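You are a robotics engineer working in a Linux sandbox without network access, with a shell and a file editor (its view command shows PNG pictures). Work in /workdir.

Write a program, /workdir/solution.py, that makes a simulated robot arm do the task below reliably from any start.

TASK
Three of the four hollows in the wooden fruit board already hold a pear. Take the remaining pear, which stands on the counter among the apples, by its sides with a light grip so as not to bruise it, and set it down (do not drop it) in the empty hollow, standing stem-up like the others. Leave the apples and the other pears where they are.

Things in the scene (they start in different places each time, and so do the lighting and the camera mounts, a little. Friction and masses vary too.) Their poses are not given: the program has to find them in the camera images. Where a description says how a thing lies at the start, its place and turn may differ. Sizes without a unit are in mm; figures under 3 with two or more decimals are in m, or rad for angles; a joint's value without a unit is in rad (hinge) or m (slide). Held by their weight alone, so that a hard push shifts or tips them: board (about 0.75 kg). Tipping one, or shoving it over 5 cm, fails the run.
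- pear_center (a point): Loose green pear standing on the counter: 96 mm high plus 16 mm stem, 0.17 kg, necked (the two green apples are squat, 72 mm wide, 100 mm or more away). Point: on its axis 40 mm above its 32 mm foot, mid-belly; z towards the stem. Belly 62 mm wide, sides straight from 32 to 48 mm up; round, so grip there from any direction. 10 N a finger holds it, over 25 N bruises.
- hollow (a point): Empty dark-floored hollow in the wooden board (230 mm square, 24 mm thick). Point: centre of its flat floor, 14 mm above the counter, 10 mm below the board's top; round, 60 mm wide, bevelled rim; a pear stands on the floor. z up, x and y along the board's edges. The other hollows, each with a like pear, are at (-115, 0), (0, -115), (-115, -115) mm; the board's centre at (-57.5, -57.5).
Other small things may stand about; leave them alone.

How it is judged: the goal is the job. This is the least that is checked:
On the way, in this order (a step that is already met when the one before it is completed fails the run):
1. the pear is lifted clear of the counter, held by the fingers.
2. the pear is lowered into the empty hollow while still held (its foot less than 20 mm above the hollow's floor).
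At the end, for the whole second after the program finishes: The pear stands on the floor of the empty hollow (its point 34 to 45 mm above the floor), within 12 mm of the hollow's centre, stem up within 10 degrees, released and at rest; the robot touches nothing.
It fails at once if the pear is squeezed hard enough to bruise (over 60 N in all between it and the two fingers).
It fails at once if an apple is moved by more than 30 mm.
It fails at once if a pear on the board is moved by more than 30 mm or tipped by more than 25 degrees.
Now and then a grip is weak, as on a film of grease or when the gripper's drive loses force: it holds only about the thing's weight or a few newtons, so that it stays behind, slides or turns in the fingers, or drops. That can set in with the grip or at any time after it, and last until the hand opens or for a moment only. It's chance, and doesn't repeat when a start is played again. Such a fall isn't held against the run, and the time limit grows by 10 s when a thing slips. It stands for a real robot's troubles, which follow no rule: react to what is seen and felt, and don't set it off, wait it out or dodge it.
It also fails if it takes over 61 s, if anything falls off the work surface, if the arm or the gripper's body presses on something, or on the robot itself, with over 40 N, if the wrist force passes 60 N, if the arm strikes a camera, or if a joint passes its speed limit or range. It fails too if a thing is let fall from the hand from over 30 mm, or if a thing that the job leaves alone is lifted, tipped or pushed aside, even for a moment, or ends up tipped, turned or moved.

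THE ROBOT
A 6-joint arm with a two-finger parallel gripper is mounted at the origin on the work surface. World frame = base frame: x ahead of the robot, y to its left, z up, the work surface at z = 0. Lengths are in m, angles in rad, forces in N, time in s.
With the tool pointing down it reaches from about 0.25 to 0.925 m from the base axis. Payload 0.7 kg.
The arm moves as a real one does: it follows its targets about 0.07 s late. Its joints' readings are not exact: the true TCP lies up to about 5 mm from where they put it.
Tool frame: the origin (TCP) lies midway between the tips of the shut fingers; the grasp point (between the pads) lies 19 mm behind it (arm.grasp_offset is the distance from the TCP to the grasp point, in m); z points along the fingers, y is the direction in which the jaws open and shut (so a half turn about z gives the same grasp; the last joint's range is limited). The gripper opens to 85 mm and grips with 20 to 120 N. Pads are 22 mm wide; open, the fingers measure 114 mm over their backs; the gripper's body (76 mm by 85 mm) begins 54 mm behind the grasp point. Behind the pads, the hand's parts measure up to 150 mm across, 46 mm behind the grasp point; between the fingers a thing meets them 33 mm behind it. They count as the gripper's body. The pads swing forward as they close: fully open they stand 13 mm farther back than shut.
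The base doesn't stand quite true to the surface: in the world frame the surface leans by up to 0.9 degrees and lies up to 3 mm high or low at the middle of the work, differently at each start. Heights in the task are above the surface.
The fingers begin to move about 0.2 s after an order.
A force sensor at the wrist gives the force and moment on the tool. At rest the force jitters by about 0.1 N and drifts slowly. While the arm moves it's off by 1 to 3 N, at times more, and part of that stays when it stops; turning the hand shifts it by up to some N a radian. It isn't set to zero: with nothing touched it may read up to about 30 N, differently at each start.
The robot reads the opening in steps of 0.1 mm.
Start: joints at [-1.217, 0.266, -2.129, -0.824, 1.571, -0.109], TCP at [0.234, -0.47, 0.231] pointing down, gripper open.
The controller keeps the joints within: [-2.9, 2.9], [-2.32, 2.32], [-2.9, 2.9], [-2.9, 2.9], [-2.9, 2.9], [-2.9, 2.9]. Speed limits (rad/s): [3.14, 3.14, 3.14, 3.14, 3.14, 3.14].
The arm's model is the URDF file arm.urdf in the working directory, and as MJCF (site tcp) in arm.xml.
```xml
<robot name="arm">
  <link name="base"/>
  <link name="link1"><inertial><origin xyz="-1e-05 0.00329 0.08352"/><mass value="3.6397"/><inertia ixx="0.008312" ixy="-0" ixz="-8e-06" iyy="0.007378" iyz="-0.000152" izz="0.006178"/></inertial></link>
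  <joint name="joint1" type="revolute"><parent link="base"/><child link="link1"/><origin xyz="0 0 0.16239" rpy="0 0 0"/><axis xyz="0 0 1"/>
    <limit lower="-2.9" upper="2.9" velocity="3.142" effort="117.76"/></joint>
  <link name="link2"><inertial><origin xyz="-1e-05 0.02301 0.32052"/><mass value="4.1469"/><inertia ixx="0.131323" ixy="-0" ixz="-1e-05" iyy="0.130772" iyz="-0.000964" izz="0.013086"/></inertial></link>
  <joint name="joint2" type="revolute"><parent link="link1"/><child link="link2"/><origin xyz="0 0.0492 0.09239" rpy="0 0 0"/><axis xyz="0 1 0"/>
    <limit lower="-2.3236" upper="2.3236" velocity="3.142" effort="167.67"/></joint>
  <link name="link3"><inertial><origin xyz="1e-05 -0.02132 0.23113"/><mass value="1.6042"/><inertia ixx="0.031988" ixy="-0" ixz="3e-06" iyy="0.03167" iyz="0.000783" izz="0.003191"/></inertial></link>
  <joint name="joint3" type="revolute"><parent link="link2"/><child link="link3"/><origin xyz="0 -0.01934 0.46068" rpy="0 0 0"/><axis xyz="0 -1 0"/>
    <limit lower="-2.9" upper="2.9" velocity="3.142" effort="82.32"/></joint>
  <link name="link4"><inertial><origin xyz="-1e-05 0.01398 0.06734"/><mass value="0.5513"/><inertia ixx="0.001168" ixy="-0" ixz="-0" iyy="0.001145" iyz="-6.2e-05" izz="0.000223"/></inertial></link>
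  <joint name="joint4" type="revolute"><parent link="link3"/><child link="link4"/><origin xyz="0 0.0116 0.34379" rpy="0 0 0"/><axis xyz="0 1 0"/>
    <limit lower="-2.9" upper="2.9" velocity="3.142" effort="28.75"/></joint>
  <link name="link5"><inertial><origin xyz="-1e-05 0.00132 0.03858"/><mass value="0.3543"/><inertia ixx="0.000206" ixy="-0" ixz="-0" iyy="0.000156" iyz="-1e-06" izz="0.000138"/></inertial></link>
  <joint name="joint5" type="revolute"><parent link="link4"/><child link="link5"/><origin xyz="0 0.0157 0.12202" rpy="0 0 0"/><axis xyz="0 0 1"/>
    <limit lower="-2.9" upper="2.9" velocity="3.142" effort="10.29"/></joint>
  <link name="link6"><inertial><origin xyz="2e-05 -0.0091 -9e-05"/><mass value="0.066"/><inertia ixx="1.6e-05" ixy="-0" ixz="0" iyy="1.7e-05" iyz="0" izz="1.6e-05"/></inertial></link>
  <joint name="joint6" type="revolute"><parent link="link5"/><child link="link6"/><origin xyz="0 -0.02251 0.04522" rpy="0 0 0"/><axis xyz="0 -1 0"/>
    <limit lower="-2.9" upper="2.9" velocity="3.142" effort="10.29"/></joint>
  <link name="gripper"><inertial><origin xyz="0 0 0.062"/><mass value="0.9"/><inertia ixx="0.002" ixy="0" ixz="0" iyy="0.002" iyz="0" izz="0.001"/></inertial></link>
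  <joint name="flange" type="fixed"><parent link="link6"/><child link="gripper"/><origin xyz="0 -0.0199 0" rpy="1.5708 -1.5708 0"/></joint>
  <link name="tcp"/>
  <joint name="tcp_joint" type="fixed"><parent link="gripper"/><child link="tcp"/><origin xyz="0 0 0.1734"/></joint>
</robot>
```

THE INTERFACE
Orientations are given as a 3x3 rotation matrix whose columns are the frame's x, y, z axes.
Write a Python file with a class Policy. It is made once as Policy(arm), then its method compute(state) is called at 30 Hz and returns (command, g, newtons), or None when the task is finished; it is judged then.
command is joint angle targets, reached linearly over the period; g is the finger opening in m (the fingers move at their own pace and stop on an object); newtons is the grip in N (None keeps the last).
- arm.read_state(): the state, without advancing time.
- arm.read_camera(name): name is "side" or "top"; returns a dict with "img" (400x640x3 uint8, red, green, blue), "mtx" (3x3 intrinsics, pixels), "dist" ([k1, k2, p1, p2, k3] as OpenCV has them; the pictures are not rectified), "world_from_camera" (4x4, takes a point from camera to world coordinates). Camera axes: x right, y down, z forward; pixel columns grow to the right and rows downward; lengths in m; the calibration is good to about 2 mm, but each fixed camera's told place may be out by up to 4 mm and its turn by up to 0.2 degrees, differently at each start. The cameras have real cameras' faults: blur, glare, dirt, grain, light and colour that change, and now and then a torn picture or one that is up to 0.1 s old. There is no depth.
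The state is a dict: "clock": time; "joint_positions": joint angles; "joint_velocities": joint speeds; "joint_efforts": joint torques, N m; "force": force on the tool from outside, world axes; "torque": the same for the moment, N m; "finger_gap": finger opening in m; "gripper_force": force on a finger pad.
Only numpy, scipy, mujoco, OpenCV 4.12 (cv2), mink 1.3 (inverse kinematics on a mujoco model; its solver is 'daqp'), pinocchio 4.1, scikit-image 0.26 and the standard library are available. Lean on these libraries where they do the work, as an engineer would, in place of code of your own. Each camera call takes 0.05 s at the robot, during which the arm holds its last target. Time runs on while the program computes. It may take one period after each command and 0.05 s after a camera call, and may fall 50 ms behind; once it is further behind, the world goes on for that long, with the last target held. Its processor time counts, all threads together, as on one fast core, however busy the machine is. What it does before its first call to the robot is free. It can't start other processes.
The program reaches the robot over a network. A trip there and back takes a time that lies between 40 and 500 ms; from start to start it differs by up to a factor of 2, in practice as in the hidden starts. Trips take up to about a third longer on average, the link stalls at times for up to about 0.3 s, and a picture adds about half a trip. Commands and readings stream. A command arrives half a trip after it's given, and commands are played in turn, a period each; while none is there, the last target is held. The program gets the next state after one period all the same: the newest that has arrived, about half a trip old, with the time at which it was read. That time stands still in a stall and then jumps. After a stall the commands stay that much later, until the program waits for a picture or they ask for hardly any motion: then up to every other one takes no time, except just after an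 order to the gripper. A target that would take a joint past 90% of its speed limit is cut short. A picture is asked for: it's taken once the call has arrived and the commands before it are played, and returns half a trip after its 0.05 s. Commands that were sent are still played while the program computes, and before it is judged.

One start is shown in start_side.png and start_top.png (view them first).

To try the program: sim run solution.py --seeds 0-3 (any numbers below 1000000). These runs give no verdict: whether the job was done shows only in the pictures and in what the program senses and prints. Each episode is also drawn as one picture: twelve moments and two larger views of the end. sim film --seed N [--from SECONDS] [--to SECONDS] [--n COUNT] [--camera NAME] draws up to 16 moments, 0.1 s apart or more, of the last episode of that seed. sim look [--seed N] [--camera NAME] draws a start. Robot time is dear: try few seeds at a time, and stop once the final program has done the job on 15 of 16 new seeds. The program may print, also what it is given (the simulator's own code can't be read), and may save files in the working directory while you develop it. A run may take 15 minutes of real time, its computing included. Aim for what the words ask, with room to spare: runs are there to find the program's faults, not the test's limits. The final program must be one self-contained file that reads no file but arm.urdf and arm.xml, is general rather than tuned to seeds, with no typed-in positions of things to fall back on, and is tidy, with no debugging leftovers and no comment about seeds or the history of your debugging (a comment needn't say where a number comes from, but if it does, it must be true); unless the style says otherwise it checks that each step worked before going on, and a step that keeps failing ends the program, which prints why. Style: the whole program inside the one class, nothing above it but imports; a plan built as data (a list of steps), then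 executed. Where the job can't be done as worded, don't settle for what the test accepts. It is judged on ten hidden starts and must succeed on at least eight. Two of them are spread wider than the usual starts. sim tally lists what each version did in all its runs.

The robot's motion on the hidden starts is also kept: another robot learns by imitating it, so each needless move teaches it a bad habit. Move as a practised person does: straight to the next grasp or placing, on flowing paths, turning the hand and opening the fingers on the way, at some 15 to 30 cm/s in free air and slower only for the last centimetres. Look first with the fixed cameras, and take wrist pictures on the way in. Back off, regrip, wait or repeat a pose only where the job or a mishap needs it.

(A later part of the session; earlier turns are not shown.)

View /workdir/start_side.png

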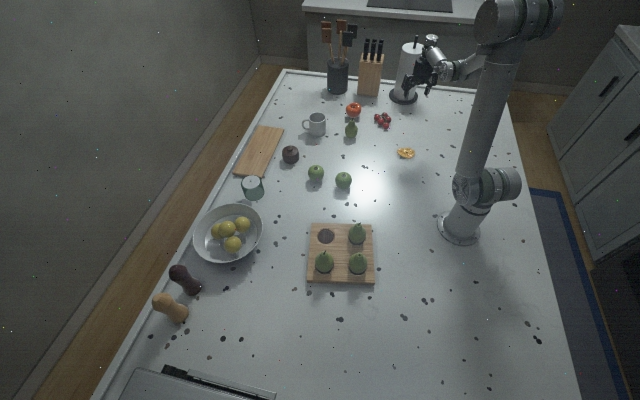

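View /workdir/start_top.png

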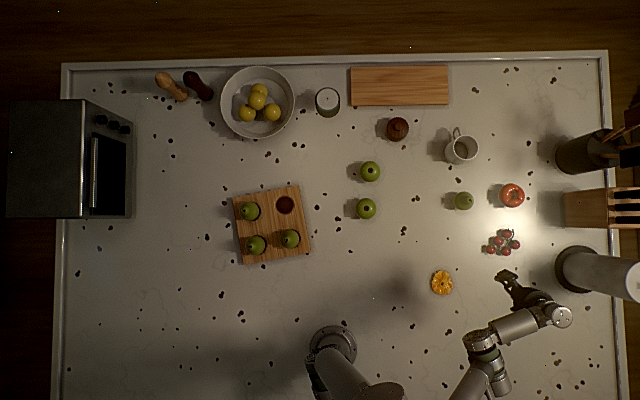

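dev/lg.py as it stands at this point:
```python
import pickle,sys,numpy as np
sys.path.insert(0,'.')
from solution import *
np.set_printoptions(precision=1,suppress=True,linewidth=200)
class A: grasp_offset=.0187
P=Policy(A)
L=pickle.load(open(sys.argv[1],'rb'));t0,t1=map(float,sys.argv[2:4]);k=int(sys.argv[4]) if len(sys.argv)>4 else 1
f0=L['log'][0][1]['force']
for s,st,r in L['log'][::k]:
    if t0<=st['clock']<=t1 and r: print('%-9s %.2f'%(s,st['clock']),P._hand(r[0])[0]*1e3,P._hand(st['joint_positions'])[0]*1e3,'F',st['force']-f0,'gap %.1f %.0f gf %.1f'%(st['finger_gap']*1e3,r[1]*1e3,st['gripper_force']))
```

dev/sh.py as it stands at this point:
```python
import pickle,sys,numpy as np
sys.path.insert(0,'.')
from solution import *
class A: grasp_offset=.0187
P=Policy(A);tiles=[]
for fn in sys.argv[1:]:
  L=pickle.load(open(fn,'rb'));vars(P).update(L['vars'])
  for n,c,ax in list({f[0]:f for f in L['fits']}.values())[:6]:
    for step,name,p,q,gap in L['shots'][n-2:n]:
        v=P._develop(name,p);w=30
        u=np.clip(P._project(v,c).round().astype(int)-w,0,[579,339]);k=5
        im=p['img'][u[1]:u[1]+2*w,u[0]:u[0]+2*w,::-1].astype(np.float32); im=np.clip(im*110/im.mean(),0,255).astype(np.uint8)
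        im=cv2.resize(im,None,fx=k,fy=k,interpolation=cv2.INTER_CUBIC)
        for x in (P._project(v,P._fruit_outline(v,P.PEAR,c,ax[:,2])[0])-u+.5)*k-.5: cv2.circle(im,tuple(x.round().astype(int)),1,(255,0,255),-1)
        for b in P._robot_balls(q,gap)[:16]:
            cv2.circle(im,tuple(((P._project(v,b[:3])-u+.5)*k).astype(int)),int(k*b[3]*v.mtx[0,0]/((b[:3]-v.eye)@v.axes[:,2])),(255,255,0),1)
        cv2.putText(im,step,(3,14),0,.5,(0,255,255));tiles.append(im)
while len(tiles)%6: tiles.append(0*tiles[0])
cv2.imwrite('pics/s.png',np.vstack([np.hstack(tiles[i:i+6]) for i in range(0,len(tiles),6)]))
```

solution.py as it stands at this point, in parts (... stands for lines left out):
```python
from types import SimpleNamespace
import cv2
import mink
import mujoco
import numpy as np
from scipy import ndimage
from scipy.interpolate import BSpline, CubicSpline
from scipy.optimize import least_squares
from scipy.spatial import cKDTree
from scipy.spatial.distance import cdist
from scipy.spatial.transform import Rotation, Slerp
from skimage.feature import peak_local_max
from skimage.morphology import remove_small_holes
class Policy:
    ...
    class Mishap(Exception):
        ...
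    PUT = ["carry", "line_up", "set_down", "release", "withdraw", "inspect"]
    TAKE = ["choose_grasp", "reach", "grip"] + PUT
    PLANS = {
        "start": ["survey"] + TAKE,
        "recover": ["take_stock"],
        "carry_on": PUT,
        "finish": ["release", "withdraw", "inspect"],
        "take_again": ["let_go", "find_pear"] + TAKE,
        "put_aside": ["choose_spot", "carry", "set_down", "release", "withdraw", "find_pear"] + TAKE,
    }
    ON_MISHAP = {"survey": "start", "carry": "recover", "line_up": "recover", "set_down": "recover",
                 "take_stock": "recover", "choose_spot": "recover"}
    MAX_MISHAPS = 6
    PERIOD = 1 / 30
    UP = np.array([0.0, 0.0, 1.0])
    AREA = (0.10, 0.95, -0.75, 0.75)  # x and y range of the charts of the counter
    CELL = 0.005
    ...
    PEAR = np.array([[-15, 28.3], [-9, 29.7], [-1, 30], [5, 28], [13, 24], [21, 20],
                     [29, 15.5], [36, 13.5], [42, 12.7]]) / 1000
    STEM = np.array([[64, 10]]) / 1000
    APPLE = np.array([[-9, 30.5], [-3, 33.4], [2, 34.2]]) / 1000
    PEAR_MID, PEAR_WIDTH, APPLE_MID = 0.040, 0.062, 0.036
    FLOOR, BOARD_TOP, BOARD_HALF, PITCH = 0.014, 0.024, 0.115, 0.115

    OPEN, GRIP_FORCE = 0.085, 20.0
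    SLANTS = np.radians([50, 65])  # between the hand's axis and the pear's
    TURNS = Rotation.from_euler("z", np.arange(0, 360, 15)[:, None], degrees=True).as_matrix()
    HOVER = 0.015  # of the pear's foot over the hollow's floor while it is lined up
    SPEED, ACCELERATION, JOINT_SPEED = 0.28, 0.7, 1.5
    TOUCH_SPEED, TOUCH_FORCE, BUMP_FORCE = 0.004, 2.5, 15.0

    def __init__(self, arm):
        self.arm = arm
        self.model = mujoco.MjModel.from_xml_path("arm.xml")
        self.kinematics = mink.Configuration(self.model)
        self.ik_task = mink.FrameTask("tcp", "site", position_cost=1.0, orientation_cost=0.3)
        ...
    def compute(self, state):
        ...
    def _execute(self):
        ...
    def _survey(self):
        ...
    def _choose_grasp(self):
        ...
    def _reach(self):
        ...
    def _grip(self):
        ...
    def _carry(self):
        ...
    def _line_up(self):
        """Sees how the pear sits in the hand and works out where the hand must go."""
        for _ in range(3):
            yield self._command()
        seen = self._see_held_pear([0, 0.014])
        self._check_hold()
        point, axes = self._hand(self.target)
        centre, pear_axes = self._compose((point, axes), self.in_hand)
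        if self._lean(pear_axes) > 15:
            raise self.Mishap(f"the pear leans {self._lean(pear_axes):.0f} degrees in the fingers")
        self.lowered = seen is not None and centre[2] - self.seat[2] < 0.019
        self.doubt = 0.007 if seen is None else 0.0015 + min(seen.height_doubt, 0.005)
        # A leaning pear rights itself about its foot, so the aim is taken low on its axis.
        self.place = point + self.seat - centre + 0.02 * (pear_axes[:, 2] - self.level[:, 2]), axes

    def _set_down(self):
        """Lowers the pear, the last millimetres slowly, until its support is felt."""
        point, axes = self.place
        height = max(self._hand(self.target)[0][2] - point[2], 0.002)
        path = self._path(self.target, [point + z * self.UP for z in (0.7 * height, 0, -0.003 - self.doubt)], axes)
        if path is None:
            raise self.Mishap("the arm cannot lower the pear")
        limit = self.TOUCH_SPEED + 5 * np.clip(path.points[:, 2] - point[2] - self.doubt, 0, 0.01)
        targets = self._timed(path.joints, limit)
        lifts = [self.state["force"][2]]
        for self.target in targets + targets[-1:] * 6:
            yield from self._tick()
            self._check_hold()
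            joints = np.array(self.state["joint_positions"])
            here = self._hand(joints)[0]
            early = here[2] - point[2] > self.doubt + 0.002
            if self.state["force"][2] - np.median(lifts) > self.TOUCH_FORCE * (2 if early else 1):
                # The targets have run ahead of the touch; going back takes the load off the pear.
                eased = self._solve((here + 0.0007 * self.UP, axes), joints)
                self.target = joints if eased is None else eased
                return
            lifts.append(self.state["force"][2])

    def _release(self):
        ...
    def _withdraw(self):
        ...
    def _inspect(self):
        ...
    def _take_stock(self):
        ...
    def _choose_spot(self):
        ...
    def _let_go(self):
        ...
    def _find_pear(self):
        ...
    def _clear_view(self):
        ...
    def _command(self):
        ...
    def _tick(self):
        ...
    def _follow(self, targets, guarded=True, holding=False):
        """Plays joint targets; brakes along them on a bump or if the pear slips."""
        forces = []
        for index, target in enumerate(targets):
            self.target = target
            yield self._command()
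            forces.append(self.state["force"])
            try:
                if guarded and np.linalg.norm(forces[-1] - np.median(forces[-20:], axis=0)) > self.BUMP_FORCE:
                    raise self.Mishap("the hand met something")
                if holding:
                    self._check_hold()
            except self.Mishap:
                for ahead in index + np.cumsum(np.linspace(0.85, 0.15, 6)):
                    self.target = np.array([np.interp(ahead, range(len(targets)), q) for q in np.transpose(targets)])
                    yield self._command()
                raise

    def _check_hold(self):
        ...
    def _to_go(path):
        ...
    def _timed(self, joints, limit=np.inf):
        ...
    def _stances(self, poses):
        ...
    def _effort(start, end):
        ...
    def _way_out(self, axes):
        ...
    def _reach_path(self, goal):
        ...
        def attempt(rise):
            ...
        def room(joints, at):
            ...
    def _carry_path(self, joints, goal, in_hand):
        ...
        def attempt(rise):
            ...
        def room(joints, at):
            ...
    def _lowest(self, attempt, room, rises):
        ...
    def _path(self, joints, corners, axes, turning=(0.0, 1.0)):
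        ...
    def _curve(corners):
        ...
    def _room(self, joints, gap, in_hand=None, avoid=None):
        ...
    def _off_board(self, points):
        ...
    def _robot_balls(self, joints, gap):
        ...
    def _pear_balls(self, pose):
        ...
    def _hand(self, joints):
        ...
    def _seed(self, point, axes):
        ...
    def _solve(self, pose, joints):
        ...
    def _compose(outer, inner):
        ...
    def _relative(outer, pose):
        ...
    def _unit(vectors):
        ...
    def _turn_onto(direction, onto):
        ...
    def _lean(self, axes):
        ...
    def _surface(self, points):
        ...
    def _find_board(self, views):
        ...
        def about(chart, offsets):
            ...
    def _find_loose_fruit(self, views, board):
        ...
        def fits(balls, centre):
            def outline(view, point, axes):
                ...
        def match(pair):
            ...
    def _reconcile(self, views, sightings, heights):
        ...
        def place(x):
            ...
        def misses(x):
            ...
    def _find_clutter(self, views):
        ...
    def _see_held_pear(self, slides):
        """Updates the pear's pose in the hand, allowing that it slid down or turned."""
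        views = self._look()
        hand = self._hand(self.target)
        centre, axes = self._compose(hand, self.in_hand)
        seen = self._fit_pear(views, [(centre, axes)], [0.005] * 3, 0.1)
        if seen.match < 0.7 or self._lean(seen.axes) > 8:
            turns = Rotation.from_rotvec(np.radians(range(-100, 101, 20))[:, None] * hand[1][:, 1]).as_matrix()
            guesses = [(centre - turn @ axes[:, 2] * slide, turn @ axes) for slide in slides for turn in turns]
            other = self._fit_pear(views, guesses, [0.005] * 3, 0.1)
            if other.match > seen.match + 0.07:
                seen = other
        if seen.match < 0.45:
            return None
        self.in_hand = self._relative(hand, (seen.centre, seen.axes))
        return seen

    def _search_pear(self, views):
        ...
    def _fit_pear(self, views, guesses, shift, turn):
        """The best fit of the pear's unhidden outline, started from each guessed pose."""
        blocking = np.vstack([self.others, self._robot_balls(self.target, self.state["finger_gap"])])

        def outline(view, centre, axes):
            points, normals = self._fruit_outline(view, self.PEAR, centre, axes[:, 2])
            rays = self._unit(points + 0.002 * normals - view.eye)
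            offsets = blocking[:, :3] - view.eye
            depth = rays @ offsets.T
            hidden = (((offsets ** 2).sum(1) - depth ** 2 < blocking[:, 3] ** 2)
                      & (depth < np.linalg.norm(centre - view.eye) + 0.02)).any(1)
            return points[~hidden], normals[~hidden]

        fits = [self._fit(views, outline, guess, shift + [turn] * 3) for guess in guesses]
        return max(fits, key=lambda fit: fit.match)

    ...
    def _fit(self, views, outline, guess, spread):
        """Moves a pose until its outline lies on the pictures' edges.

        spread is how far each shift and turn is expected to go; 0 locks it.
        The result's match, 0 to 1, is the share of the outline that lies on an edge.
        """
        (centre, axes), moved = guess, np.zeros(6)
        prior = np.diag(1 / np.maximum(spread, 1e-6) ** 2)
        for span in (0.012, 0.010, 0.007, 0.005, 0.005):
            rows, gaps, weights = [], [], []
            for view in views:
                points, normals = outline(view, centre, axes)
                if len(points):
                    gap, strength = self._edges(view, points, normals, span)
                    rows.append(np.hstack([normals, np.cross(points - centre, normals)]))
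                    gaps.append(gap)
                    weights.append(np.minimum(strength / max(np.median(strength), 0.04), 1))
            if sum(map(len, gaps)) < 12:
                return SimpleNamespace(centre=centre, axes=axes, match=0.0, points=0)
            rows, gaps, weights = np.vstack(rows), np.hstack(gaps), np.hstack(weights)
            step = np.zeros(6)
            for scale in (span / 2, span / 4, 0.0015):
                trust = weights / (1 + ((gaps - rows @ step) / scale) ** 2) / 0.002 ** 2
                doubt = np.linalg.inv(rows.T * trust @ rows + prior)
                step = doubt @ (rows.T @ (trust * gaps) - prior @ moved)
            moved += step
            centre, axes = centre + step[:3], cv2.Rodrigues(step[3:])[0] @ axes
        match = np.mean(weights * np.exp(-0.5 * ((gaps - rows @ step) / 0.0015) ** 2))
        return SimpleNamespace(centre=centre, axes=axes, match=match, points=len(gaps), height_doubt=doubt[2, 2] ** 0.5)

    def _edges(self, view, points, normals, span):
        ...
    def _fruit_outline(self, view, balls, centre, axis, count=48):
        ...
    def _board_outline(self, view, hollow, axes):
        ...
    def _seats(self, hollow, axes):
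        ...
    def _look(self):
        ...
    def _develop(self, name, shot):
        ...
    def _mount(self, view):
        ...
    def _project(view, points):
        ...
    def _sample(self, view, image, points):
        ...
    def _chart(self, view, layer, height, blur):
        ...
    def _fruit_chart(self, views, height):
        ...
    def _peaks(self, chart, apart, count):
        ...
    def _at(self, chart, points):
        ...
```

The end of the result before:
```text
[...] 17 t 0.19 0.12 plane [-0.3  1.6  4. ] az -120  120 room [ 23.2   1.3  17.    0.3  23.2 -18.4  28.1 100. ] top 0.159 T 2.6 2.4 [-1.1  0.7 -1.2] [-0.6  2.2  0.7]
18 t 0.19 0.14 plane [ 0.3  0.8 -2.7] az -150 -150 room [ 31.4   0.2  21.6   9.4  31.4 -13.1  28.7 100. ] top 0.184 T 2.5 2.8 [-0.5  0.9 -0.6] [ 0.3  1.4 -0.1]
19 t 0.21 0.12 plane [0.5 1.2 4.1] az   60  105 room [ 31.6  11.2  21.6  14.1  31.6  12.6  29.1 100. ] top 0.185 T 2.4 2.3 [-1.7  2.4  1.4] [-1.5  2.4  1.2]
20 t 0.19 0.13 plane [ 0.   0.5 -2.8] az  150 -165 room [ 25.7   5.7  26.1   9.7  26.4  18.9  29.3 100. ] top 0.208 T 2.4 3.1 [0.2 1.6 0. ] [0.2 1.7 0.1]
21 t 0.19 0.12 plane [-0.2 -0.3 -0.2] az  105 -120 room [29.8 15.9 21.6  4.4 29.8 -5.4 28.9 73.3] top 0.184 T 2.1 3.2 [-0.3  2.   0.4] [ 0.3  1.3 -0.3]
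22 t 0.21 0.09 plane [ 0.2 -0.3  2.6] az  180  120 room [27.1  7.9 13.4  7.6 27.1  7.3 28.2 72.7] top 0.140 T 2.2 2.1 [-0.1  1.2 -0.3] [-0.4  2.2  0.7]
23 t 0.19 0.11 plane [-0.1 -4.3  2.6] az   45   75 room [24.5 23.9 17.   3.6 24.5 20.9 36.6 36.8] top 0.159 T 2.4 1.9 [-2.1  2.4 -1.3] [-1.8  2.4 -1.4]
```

```bash
cd /workdir; rm logs/*; cat solution.py dev/wrap.txt > dev/run.py; sim run dev/run.py --seeds 0,3,4,5,6,7,8,9 | grep -v drawn
```

```text
seed 0: ran (10.44 s, 0.32 s of it while the program computed)
  peaks (forces smoothed over 0.04 s; joint_speed as a share of its limit): {'wrist_N': 9.29, 'joint_speed': 0.42}
  printed:
      fit line_up 1 match 0.88 n 48 lean 1 dz 1.1 from seat [ 2.3  1.6 16.5]
      fit inspect 1 match 0.81 n 96 lean 2 dz 0.7 from seat [ 0.7 -0.7  0.5]
    The pear stands in the hollow.
    survey 0.0 | choose_grasp 0.4 | reach 0.4 | grip 2.9 | carry 3.3 | line_up 5.5 | set_down 6.1 | release 7.3 | withdraw 7.7 | inspect 8.7 end 8.7
    /workdir/logs/r1799225016_10549.pkl
seed 3: ran (12.69 s, 0.31 s of it while the program computed)
  peaks (forces smoothed over 0.04 s; joint_speed as a share of its limit): {'wrist_N': 5.63, 'joint_speed': 0.23}
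  printed:
      fit line_up 1 match 0.84 n 39 lean 2 dz 2.3 from seat [-1.4 -4.9 15.5]
      fit inspect 1 match 0.79 n 96 lean 1 dz 0.7 from seat [-1.6  0.9  0. ]
    The pear stands in the hollow.
    survey 0.0 | choose_grasp 0.4 | reach 0.4 | grip 3.7 | carry 4.2 | line_up 7.4 | set_down 8.0 | release 9.5 | withdraw 9.9 | inspect 10.8 end 10.8
    /workdir/logs/r1799225016_10555.pkl
seed 4: ran (10.87 s, 0.27 s of it while the program computed)
  peaks (forces smoothed over 0.04 s; joint_speed as a share of its limit): {'wrist_N': 5.49, 'joint_speed': 0.26}
  printed:
      fit line_up 1 match 0.70 n 59 lean 5 dz 1.2 from seat [-0.7  1.4 13.6]
      fit inspect 1 match 0.69 n 96 lean 4 dz 0.8 from seat [-0.1  0.2  0.3]
    The pear stands in the hollow.
    survey 0.0 | choose_grasp 0.4 | reach 0.4 | grip 3.2 | carry 3.7 | line_up 5.8 | set_down 6.5 | release 7.8 | withdraw 8.2 | inspect 9.1 end 9.1
    /workdir/logs/r1799225016_10554.pkl
seed 5: ran (12.66 s, 0.28 s of it while the program computed)
  peaks (forces smoothed over 0.04 s; joint_speed as a share of its limit): {'wrist_N': 8.91, 'joint_speed': 0.3}
  printed:
      fit line_up 1 match 0.82 n 45 lean 2 dz 1.5 from seat [ 0.2  0.  12.2]
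      fit inspect 1 match 0.84 n 75 lean 2 dz 0.8 from seat [-1.1  0.  -0.2]
    The pear stands in the hollow.
    survey 0.0 | choose_grasp 0.4 | reach 0.4 | grip 3.4 | carry 3.9 | line_up 6.7 | set_down 7.3 | release 9.4 | withdraw 9.8 | inspect 10.8 end 10.8
    /workdir/logs/r1799225016_10553.pkl
seed 6: ran (12.67 s, 0.38 s of it while the program computed)
  peaks (forces smoothed over 0.04 s; joint_speed as a share of its limit): {'wrist_N': 4.68, 'joint_speed': 0.33}
  printed:
      fit line_up 1 match 0.63 n 48 lean 1 dz 2.0 from seat [ 4.8 -1.7 11.7]
      fit line_up 22 match 0.66 n 25 lean 99 dz 2.3 from seat [13.9  6.5  9.7]
      fit inspect 1 match 0.67 n 91 lean 1 dz 0.7 from seat [-1.2  1.5 -0.6]
    The pear stands in the hollow.
    survey 0.0 | choose_grasp 0.4 | reach 0.4 | grip 3.2 | carry 3.9 | line_up 6.4 | set_down 7.0 | release 9.6 | withdraw 10.0 | inspect 10.9 end 10.9
    /workdir/logs/r1799225033_11251.pkl
seed 7: ran (12.53 s, 0.41 s of it while the program computed)
  peaks (forces smoothed over 0.04 s; joint_speed as a share of its limit): {'wrist_N': 12.28, 'joint_speed': 0.42}
  printed:
    3.7 s, carry: the hand met something
      fit take_stock 1 match 0.74 n 57 lean 1 dz 1.4 from seat [-112.4 -446.7   29.8]
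      fit line_up 1 match 0.88 n 50 lean 1 dz 1.3 from seat [-0.4 -0.7 14.8]
      fit inspect 1 match 0.84 n 96 lean 2 dz 0.7 from seat [-0.7 -1.   0.4]
    The pear stands in the hollow.
    survey 0.0 | choose_grasp 0.5 | reach 0.5 | grip 2.6 | carry 3.1 | take_stock 3.7 | carry 4.4 | line_up 7.4 | set_down 8.0 | release 9.3 | withdraw 9.7 | inspect 10.6 end 10.6
    /workdir/logs/r1799225033_11307.pkl
seed 8: ran (12.78 s, 0.32 s of it while the program computed)
  peaks (forces smoothed over 0.04 s; joint_speed as a share of its limit): {'wrist_N': 8.93, 'joint_speed': 0.28}
  printed:
      fit line_up 1 match 0.75 n 50 lean 1 dz 1.6 from seat [ 1.  -1.4 17.7]
      fit inspect 1 match 0.74 n 78 lean 1 dz 0.8 from seat [-0.2  0.7  0.6]
    The pear stands in the hollow.
    survey 0.0 | choose_grasp 0.5 | reach 0.5 | grip 3.5 | carry 4.2 | line_up 7.6 | set_down 8.3 | release 9.4 | withdraw 9.8 | inspect 10.8 end 10.8
    /workdir/logs/r1799225034_11310.pkl
seed 9: ran (12.57 s, 0.35 s of it while the program computed)
  peaks (forces smoothed over 0.04 s; joint_speed as a share of its limit): {'wrist_N': 8.79, 'joint_speed': 0.27}
  printed:
      fit line_up 1 match 0.81 n 53 lean 1 dz 1.5 from seat [ 5.3 -2.9 16.6]
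      fit inspect 1 match 0.73 n 75 lean 1 dz 0.8 from seat [0.5 0.7 0.4]
    The pear stands in the hollow.
    survey 0.0 | choose_grasp 0.4 | reach 0.4 | grip 3.6 | carry 4.1 | line_up 7.4 | set_down 7.9 | release 9.5 | withdraw 9.9 | inspect 10.8 end 10.8
    /workdir/logs/r1799225037_11420.pkl
8 run
```

```bash
cd /workdir; python dev/lg.py logs/*11307.pkl 2.8 3.9 2;  python dev/lg.py logs/*11251.pkl 7 10 4; python dev/sh.py logs/*11251.pkl logs/*10554.pkl logs/*10555.pkl logs/*11310.pkl logs/*10553.pkl logs/*11420.pkl
```

View /workdir/pics/s.png

```text
grip      2.83 [ 364.4 -291.4   37.1] [ 364.4 -291.7   37.4] F [ 0.  -0.5 -0.1] gap 84.5 0 gf 0.0
grip      2.91 [ 364.4 -291.4   37.1] [ 364.5 -291.7   37.4] F [ 0.  -0.5 -0. ] gap 75.0 0 gf 0.0
grip      2.97 [ 364.4 -291.4   37.1] [ 364.5 -291.7   37.4] F [-0.  -0.6  0. ] gap 66.9 0 gf 0.0
grip      3.04 [ 364.4 -291.4   37.1] [ 364.6 -291.8   37.5] F [-3.6 -2.  13.3] gap 60.5 0 gf 20.9
carry     3.11 [ 364.4 -291.4   37.6] [ 364.6 -291.8   37.6] F [-3.9 -2.1 11.6] gap 60.5 0 gf 20.8
carry     3.17 [ 364.4 -291.4   39.5] [ 364.6 -291.8   37.6] F [-3.8 -2.  11.6] gap 60.5 0 gf 20.8
carry     3.24 [ 364.4 -291.3   43.9] [ 364.7 -291.8   37.6] F [-3.9 -2.2 11.6] gap 60.5 0 gf 20.8
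carry     3.31 [ 364.4 -291.2   50.5] [ 364.6 -291.8   37.6] F [-4.  -2.1 11.6] gap 60.5 0 gf 20.8
carry     3.38 [ 364.5 -291.    58.7] [ 364.7 -291.8   37.6] F [-3.8 -2.2 11.4] gap 60.5 0 gf 20.8
carry     3.44 [ 364.6 -290.5   68.5] [ 364.2 -291.1   38.4] F [ 0.  -0.8 -2.3] gap 60.4 0 gf 21.9
carry     3.51 [ 364.8 -289.9   77.3] [ 363.5 -289.9   42.3] F [-0.2 -0.4 -3.1] gap 60.4 0 gf 21.9
carry     3.57 [ 364.9 -289.3   83.6] [ 363.2 -289.4   48.6] F [-0.3  0.3 -3. ] gap 60.4 0 gf 21.9
carry     3.64 [ 365.  -288.9   86.4] [ 363.1 -288.5   58.9] F [ 0.1 -0.1 -3. ] gap 60.4 0 gf 21.9
take_stock 3.71 [ 365.  -288.9   86.4] [ 362.8 -287.2   68.7] F [ 0.2 -0.4 -2. ] gap 60.4 0 gf 21.9
take_stock 3.76 [ 365.  -288.9   86.4] [ 362.9 -286.7   75.4] F [-0.6 -0.5 -1.3] gap 60.4 0 gf 21.9
take_stock 3.84 [ 365.  -288.9   86.4] [ 363.8 -286.9   83.4] F [-0.3 -0.7 -1. ] gap 60.4 0 gf 21.9
set_down  7.22 [600.5 200.4  67.5] [602.7 200.   69.7] F [-1.1 -0.6 -1.5] gap 60.7 0 gf 22.0
set_down  7.35 [598.8 200.9  64.4] [603.1 200.3  69.6] F [-1.1 -0.5 -1.2] gap 60.7 0 gf 22.0
set_down  7.49 [598.2 201.   62.5] [600.8 201.2  66.8] F [-1.  -0.8 -1.7] gap 60.7 0 gf 22.0
set_down  7.62 [597.9 201.1  61.4] [598.8 201.3  63.6] F [-1.  -0.6 -1.7] gap 60.7 0 gf 22.0
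set_down  7.76 [597.8 201.1  60.8] [598.3 201.2  62. ] F [-0.9 -0.7 -1.5] gap 60.7 0 gf 22.0
set_down  7.89 [597.7 201.2  60.3] [598.1 201.2  61.2] F [-1.3 -0.4 -1.2] gap 60.7 0 gf 22.0
set_down  8.03 [597.6 201.2  59.8] [597.9 201.2  60.7] F [-1.1 -0.6 -1.3] gap 60.7 0 gf 22.0
set_down  8.16 [597.6 201.2  59.2] [597.8 201.2  60.1] F [-1.2 -0.5 -1.2] gap 60.7 0 gf 22.0
set_down  8.29 [597.5 201.2  58.7] [597.6 201.2  59.6] F [-1.2 -0.7 -1.5] gap 60.7 0 gf 22.0
set_down  8.42 [597.5 201.2  58.2] [597.6 201.2  59.1] F [-1.1 -0.5 -1.4] gap 60.7 0 gf 22.0
set_down  8.56 [597.4 201.2  57.7] [597.5 201.2  58.5] F [-1.  -0.4 -1.3] gap 60.7 0 gf 22.0
set_down  8.68 [597.4 201.2  57.1] [597.4 201.2  58. ] F [-1.1 -0.5 -1.2] gap 60.7 0 gf 22.0
set_down  8.82 [597.4 201.3  56.6] [597.4 201.2  57.4] F [-1.1 -0.5 -1.4] gap 60.7 0 gf 22.0
set_down  8.95 [597.3 201.3  56.1] [597.4 201.3  56.9] F [-1.2 -0.4 -1.3] gap 60.7 0 gf 22.0
set_down  9.09 [597.3 201.3  55.5] [597.3 201.3  56.4] F [-0.9 -0.6 -1.4] gap 60.7 0 gf 22.0
set_down  9.22 [597.3 201.3  55. ] [597.3 201.3  55.8] F [-1.  -0.7 -1.5] gap 60.7 0 gf 22.0
set_down  9.36 [597.3 201.3  54.5] [597.3 201.3  55.3] F [-1.  -0.8 -1.6] gap 60.7 0 gf 22.0
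set_down  9.49 [597.3 201.3  53.9] [597.3 201.3  54.7] F [-1.  -0.7 -1.5] gap 60.7 0 gf 22.0
release   9.62 [597.4 201.4  55.3] [597.4 201.4  54.6] F [-1.5 -0.3  2.2] gap 60.7 85 gf 22.2
release   9.76 [597.4 201.4  55.3] [597.4 201.5  54.6] F [-2.2 -0.4  5.2] gap 60.7 85 gf 22.3
release   9.89 [597.4 201.4  55.3] [597.4 201.5  54.6] F [-2.3 -0.5  5.1] gap 60.7 85 gf 22.3
```

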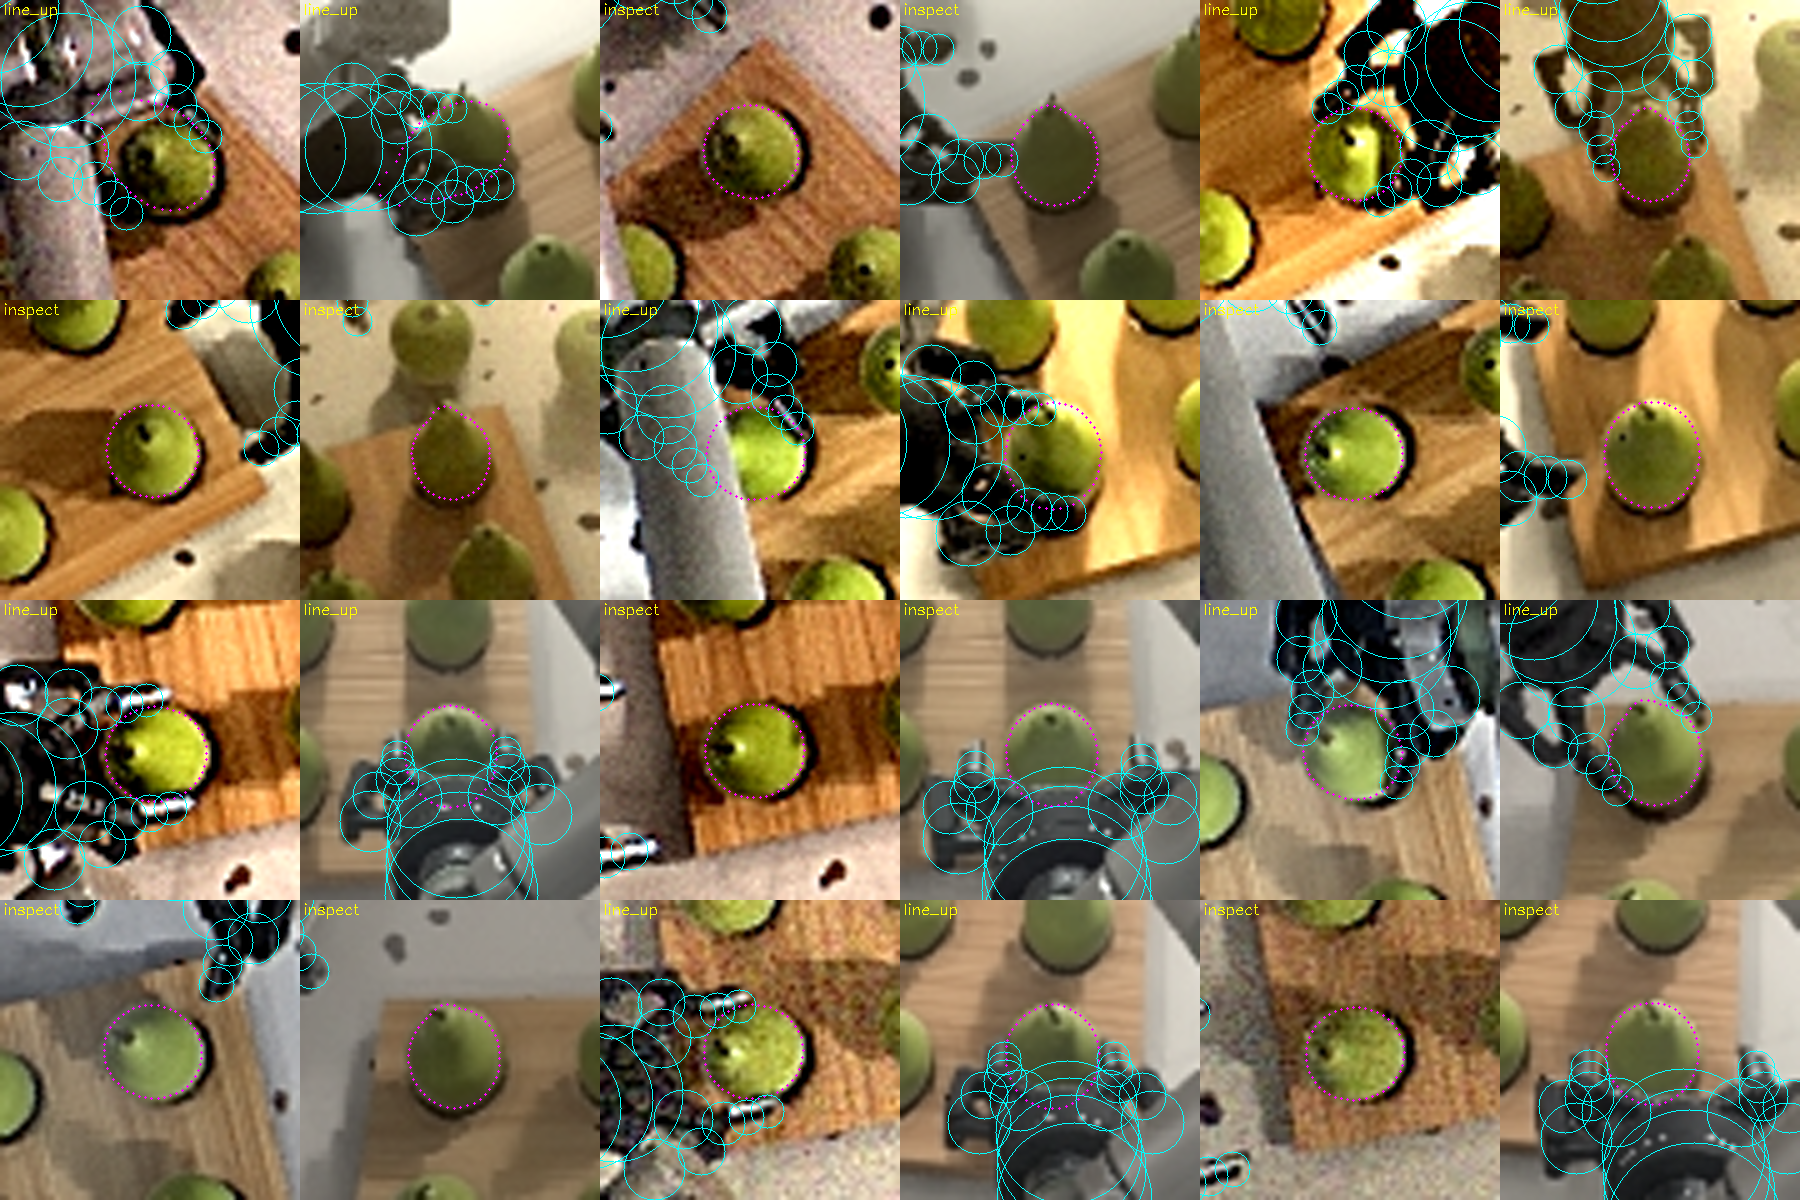

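```bash
cd /workdir; cat > dev/ed.py <<'E'
s=open('solution.py').read()
def between(a,b,new):
    global s
    i=s.index(a);j=s.index(b,i);s=s[:i]+new+s[j:]
def rep(a,b):
    global s
    assert s.count(a)==1,(a,s.count(a));s=s.replace(a,b)
def save(): open('solution.py','w').write(s)
E
python - <<'E'
exec(open('dev/ed.py').read())
rep("0.004, 2.5, 15.0","0.006, 2.5, 15.0")
rep("0.0015 + min(seen.height_doubt, 0.005)","0.001 + min(seen.height_doubt, 0.005)")
rep("-0.003 - self.doubt","-0.006 - self.doubt")
rep('''        if seen.match < 0.7 or self._lean(seen.axes) > 8:''','''        if seen.match < 0.75 or self._lean(seen.axes) > 6:''')
rep('''            guesses = [(centre - turn @ axes[:, 2] * slide, turn @ axes) for slide in slides for turn in turns]
''','''            # The neck cannot have turned into the palm.
            guesses = [(centre - slide * turned[:, 2], turned) for slide in slides for turned in turns @ axes
                       if turned[:, 2] @ hand[1][:, 2] > -0.93 or slide > 0.02]
''')
rep("if other.match > seen.match + 0.07:","if other.match > seen.match + 0.05 and other.support > seen.support + 2:")
rep("seen = self._fit_pear(views, [(centre, axes)], [0.005] * 3, 0.1)","seen = self._fit_pear(views, [(centre, axes)], [0.005, 0.005, 0.003], 0.1)")
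rep("key=lambda fit: fit.match)","key=lambda fit: fit.support)")
rep("match=0.0, points=0)","match=0.0, points=0, support=-np.inf)")
rep("match=match, points=len(gaps), height_doubt=doubt[2, 2] ** 0.5)","match=match, points=len(gaps),\n                               support=(match - 0.4) * len(gaps), height_doubt=doubt[2, 2] ** 0.5)")
rep('''lies on an edge.
''','''lies on an edge;
        its support weighs that against how much of the outline is in view.
''')
between("        forces = []\n","            try:",'''        forces = []
        for index, target in enumerate(targets):
            self.target = target
            yield self._command()
            # The grip presses the pear on the counter; that load must pass before bumps can be told.
            if holding and index < 18:
                forces.clear()
            forces.append(self.state["force"])
''')
save()
E
cat > dev/fault.txt <<'E'

Logged = Policy
class Policy(Logged):
    def __init__(s, arm):
        super().__init__(arm); s.done=False
        s.DROP = MODE[1:] if MODE[0]=='drop' else None
    def _choose_grasp(s):
        if s.done or MODE[0]=='drop': return super()._choose_grasp()
        s.done=True; true=s.pear
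        if MODE[0]=='high':
            s.pear=(true[0]+MODE[1]*s.UP,true[1]); super()._choose_grasp(); s.fake=True
        if MODE[0]=='turn':
            super()._choose_grasp()
            q=s.reach_path.joints[-1]; place=s._hand(s.carry_path.joints[-1])
            R=Rotation.from_rotvec([0,np.radians(MODE[1]),0]).as_matrix()
            p,a=s._hand(q); sign=np.sign((a@R)[2,2]-a[2,2])*np.sign(MODE[1])
            R=Rotation.from_rotvec([0,sign*np.radians(MODE[1]),0]).as_matrix()
            s.reach_path=s._reach_path((p,a@R))
            s.carry_path=s._carry_path(s.reach_path.joints[-1],(place[0]-.012*s.UP,place[1]),s.in_hand)
    def _grip(s):
        try: yield from super()._grip()
        except s.Mishap:
            if not getattr(s,'fake',False): raise
        if getattr(s,'fake',False): s.fake=False; s.late=True
    def _check_hold(s):
        if getattr(s,'late',False) and s.n>25: s.late=False; s.grip_gap=.0607
        super()._check_hold()
E
cat > dev/f.sh <<'E'
n=dev/run_$(echo "$1" | tr -dc 'a-z0-9').py
(cat solution.py dev/wrap.txt; echo "MODE=$1"; cat dev/fault.txt) > $n; echo "== $1"; sim run $n --seeds $2
E
export OMP_NUM_THREADS=1; rm logs/*; bash dev/f.sh "('drop',35,12)" 1,2,4,7;  bash dev/f.sh "('drop',0,14)" 0,5
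```

```text
== ('drop',35,12)
seed 1: ran (17.71 s, 0.62 s of it while the program computed)
  peaks (forces smoothed over 0.04 s; joint_speed as a share of its limit): {'wrist_N': 5.18, 'joint_speed': 0.39}
  printed:
    5.8 s, carry: the pear slipped in the fingers
      fit find_pear 25 match 0.88 n 96 lean 2 dz 1.0 from seat [   1.5 -214.4  -15.2]
      fit find_pear 25 match 0.87 n 96 lean 1 dz 1.0 from seat [   1.5 -214.3  -15. ]
      fit line_up 1 match 0.79 n 46 lean 3 dz 1.6 from seat [ 1.5  0.1 15.5]
      fit inspect 1 match 0.80 n 72 lean 2 dz 0.8 from seat [ 1.4  0.6 -0.1]
    The pear stands in the hollow.
    survey 0.0 | choose_grasp 0.3 | reach 0.3 | grip 3.1 | carry 3.6 | take_stock 5.8 | let_go 6.2 | release 6.2 | withdraw 6.9 | find_pear 7.8 | choose_grasp 8.7 | reach 8.7 | grip 10.7 | carry 11.1 | line_up 12.9 | set_down 13.4 | release 14.7 | withdraw 15.0 | inspect 15.9 end 15.9
    /workdir/logs/r1799225109_17796.pkl
seed 2: ran (22.9 s, 1.37 s of it while the program computed)
  peaks (forces smoothed over 0.04 s; joint_speed as a share of its limit): {'wrist_N': 12.95, 'joint_speed': 0.48}
  printed:
    5.2 s, carry: the pear slipped in the fingers
      fit find_pear 25 match 0.78 n 50 lean 110 dz 1.3 from seat [-120.  -453.4  -30.6]
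      fit find_pear 25 match 0.50 n 71 lean 95 dz 2.1 from seat [  80.  -335.3   -3.4]
      fit find_pear 25 match 0.80 n 50 lean 110 dz 1.3 from seat [-120.4 -453.2  -30.5]
      fit find_pear 25 match 0.43 n 71 lean 96 dz 2.5 from seat [  78.  -332.8   -5.3]
      fit find_pear 25 match 0.74 n 96 lean 116 dz 1.0 from seat [-121.5 -453.4  -30.9]
      fit find_pear 25 match 0.76 n 96 lean 114 dz 1.0 from seat [-122.1 -453.1  -30. ]
      fit line_up 1 match 0.65 n 55 lean 4 dz 1.4 from seat [ 7.2  2.2 18.4]
      fit line_up 18 match 0.69 n 51 lean 4 dz 1.6 from seat [ 7.3  0.6 15.4]
      fit inspect 1 match 0.83 n 96 lean 1 dz 0.7 from seat [-1.8  0.5 -0.1]
    The pear stands in the hollow.
    survey 0.0 | choose_grasp 0.3 | reach 0.3 | grip 2.5 | carry 3.0 | take_stock 5.2 | let_go 5.5 | release 5.5 | find_pear 6.2 | choose_grasp 10.9 | reach 10.9 | grip 13.7 | carry 14.1 | line_up 17.2 | set_down 17.8 | release 19.7 | withdraw 20.2 | inspect 21.1 end 21.1
    /workdir/logs/r1799225109_17805.pkl
seed 4: ran (33.48 s, 4.67 s of it while the program computed)
  peaks (forces smoothed over 0.04 s; joint_speed as a share of its limit): {'wrist_N': 13.54, 'joint_speed': 0.48}
  printed:
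    6.1 s, carry: the pear slipped in the fingers
      fit find_pear 25 match 0.76 n 77 lean 86 dz 1.4 from seat [-16.4  56.8   3.1]
      fit find_pear 25 match 0.72 n 77 lean 86 dz 1.5 from seat [-16.5  56.7   3.8]
    12.2 s, reach: the hand met something
      fit find_pear 25 match 0.60 n 73 lean 59 dz 1.5 from seat [-19.2  54.2   8.5]
      fit find_pear 25 match 0.63 n 82 lean 24 dz 1.8 from seat [-18.7  44.3  -3.4]
      fit find_pear 25 match 0.64 n 86 lean 7 dz 1.5 from seat [-19.3  45.2   2.5]
      fit find_pear 25 match 0.66 n 83 lean 22 dz 1.8 from seat [-19.   44.2  -0.5]
      fit find_pear 25 match 0.61 n 83 lean 23 dz 1.4 from seat [-20.2  45.7   4.7]
      fit find_pear 25 match 0.64 n 85 lean 23 dz 1.8 from seat [-19.1  44.2  -0.7]
      fit find_pear 25 match 0.65 n 78 lean 143 dz 1.4 from seat [-15.1  49.7  -7.3]
      fit find_pear 25 match 0.63 n 82 lean 25 dz 1.7 from seat [-18.1  44.3  -3.9]
      fit find_pear 25 match 0.62 n 82 lean 27 dz 1.8 from seat [-18.3  44.2  -6.5]
      fit find_pear 25 match 0.63 n 82 lean 26 dz 1.7 from seat [-18.7  44.2  -4.9]
    22.3 s, grip: the fingers stopped at 69 mm, not on the pear's belly
      fit find_pear 25 match 0.77 n 74 lean 90 dz 1.5 from seat [-24.7  60.    2.6]
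      fit find_pear 25 match 0.77 n 74 lean 85 dz 1.5 from seat [-24.8  59.4   1.4]
      fit line_up 1 match 0.67 n 52 lean 3 dz 1.2 from seat [-0.1 -0.3 16.8]
      fit line_up 18 match 0.69 n 52 lean 8 dz 1.3 from seat [-0.   0.2 16.8]
      fit inspect 1 match 0.69 n 96 lean 5 dz 0.8 from seat [-0.2  1.8  0.1]
    The pear stands in the hollow.
    survey 0.0 | choose_grasp 0.4 | reach 0.4 | grip 3.2 | carry 3.7 | take_stock 6.1 | let_go 6.4 | release 6.4 | withdraw 7.2 | find_pear 8.2 | choose_grasp 9.1 | reach 9.1 | let_go 12.2 | release 12.2 | withdraw 12.2 | find_pear 13.2 | choose_grasp 18.7 | reach 18.7 | grip 21.9 | let_go 22.3 | release 22.3 | withdraw 22.4 | find_pear 23.3 | choose_grasp 24.3 | reach 24.3 | grip 26.6 | carry 27.1 | line_up 29.0 | set_down 29.6 | release 30.4 | withdraw 30.8 | inspect 31.7 end 31.7
    /workdir/logs/r1799225109_17801.pkl
seed 7: ran (21.28 s, 3.09 s of it while the program computed)
  peaks (forces smoothed over 0.04 s; joint_speed as a share of its limit): {'wrist_N': 12.29, 'joint_speed': 0.42}
  printed:
    5.3 s, carry: the pear slipped in the fingers
      fit find_pear 25 match 0.78 n 48 lean 109 dz 8.2 from seat [-113.6 -163.4  -24.8]
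      fit find_pear 25 match 0.89 n 31 lean 24 dz 2.4 from seat [  14.9 -260.5  -33.2]
      fit find_pear 25 match 0.49 n 53 lean 100 dz 2.1 from seat [ 147.  -270.6    0.8]
      fit find_pear 25 match 0.79 n 48 lean 108 dz 8.2 from seat [-113.5 -163.4  -24.8]
      fit find_pear 25 match 0.91 n 30 lean 25 dz 2.5 from seat [  15.  -260.5  -33.9]
      fit find_pear 25 match 0.46 n 59 lean 97 dz 2.0 from seat [ 141.1 -257.5   13.7]
      fit find_pear 25 match 0.79 n 96 lean 112 dz 1.2 from seat [-113.3 -163.1  -24.2]
      fit find_pear 25 match 0.81 n 96 lean 112 dz 1.2 from seat [-113.1 -163.2  -24.1]
    12.5 s, choose_grasp: there is no clear way to take the pear to the hollow
      fit find_pear 25 match 0.79 n 96 lean 112 dz 1.2 from seat [-113.2 -163.1  -24.1]
      fit find_pear 25 match 0.80 n 96 lean 114 dz 1.2 from seat [-113.2 -163.3  -24.3]
    14.0 s, choose_grasp: there is no clear way to take the pear to the hollow
      fit find_pear 25 match 0.79 n 96 lean 113 dz 1.2 from seat [-113.1 -163.2  -23.9]
      fit find_pear 25 match 0.78 n 96 lean 113 dz 1.2 from seat [-113.2 -163.2  -24.2]
    15.4 s, choose_grasp: there is no clear way to take the pear to the hollow
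      fit find_pear 25 match 0.78 n 96 lean 113 dz 1.2 from seat [-113.1 -163.2  -23.8]
      fit find_pear 25 match 0.79 n 96 lean 113 dz 1.2 from seat [-113.1 -163.2  -24.1]
    16.8 s, choose_grasp: there is no clear way to take the pear to the hollow
      fit find_pear 25 match 0.80 n 96 lean 112 dz 1.2 from seat [-113.2 -163.2  -24.1]
      fit find_pear 25 match 0.78 n 96 lean 113 dz 1.2 from seat [-113.1 -163.3  -24.4]
    18.2 s, choose_grasp: there is no clear way to take the pear to the hollow
      fit find_pear 25 match 0.79 n 96 lean 112 dz 1.2 from seat [-113.2 -163.2  -24.3]
      fit find_pear 25 match 0.79 n 96 lean 113 dz 1.2 from seat [-113.2 -163.1  -24.4]
    19.7 s, choose_grasp: there is no clear way to take the pear to the hollow
    Giving up after 7 failed steps, the last being choose_grasp.
    survey 0.0 | choose_grasp 0.5 | reach 0.5 | grip 2.6 | carry 3.1 | take_stock 5.3 | let_go 5.7 | release 5.7 | find_pear 6.5 | choose_grasp 12.5 | let_go 12.5 | release 12.5 | find_pear 12.8 | choose_grasp 14.0 | let_go 14.0 | release 14.0 | find_pear 14.2 | choose_grasp 15.4 | let_go 15.4 | release 15.4 | find_pear 15.6 | choose_grasp 16.8 | let_go 16.8 | release 16.8 | find_pear 17.1 | choose_grasp 18.2 | let_go 18.2 | release 18.2 | find_pear 18.5 | choose_grasp 19.7 end 18.5
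    /workdir/logs/r1799225109_17802.pkl
seed 1 drawn, picture: /workdir/pics/film_39_1.png
seed 2 drawn, picture: /workdir/pics/film_39_2.png
seed 4 drawn, picture: /workdir/pics/film_39_4.png
seed 7 drawn, picture: /workdir/pics/film_39_7.png
4 run
== ('drop',0,14)
seed 0: ran (19.94 s, 1.0 s of it while the program computed)
  peaks (forces smoothed over 0.04 s; joint_speed as a share of its limit): {'wrist_N': 13.59, 'joint_speed': 0.42}
  printed:
    4.4 s, carry: the pear slipped in the fingers
      fit find_pear 25 match 0.40 n 96 lean 35 dz 1.4 from seat [ 118.  -202.9   -1.7]
      fit find_pear 25 match 0.38 n 73 lean 81 dz 2.5 from seat [ 121.  -195.   -45.1]
      fit find_pear 25 match 0.90 n 96 lean 2 dz 1.2 from seat [ -28.  -254.1  -19.9]
      fit find_pear 25 match 0.91 n 96 lean 2 dz 1.2 from seat [ -28.  -254.1  -19.8]
      fit line_up 1 match 0.90 n 48 lean 1 dz 1.1 from seat [ 2.   1.9 19.2]
      fit inspect 1 match 0.82 n 96 lean 2 dz 0.7 from seat [ 1.4 -0.1  0.6]
    The pear stands in the hollow.
    survey 0.0 | choose_grasp 0.4 | reach 0.4 | grip 2.9 | carry 3.3 | take_stock 4.4 | let_go 4.8 | release 4.8 | find_pear 5.5 | choose_grasp 9.9 | reach 9.9 | grip 12.4 | carry 12.8 | line_up 15.0 | set_down 15.6 | release 16.8 | withdraw 17.2 | inspect 18.1 end 18.1
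    /workdir/logs/r1799225179_24462.pkl
seed 5: ran (22.78 s, 0.63 s of it while the program computed)
  peaks (forces smoothed over 0.04 s; joint_speed as a share of its limit): {'wrist_N': 8.82, 'joint_speed': 0.3}
  printed:
    5.0 s, carry: the pear slipped in the fingers
      fit find_pear 25 match 0.86 n 96 lean 9 dz 1.1 from seat [  33.3 -514.   -23.1]
      fit find_pear 25 match 0.86 n 96 lean 9 dz 1.1 from seat [  33.2 -514.   -22.8]
      fit line_up 1 match 0.85 n 45 lean 2 dz 1.4 from seat [-0.2  0.2 15.3]
      fit inspect 1 match 0.84 n 75 lean 2 dz 0.8 from seat [-1.2  0.  -0. ]
    The pear stands in the hollow.
    survey 0.0 | choose_grasp 0.4 | reach 0.4 | grip 3.4 | carry 3.9 | take_stock 5.0 | let_go 5.4 | release 5.4 | find_pear 6.2 | choose_grasp 11.2 | reach 11.2 | grip 14.1 | carry 14.5 | line_up 17.4 | set_down 18.1 | release 19.6 | withdraw 19.9 | inspect 20.9 end 20.9
    /workdir/logs/r1799225179_24461.pkl
seed 0 drawn, picture: /workdir/pics/film_41_0.png
seed 5 drawn, picture: /workdir/pics/film_41_5.png
2 run
```

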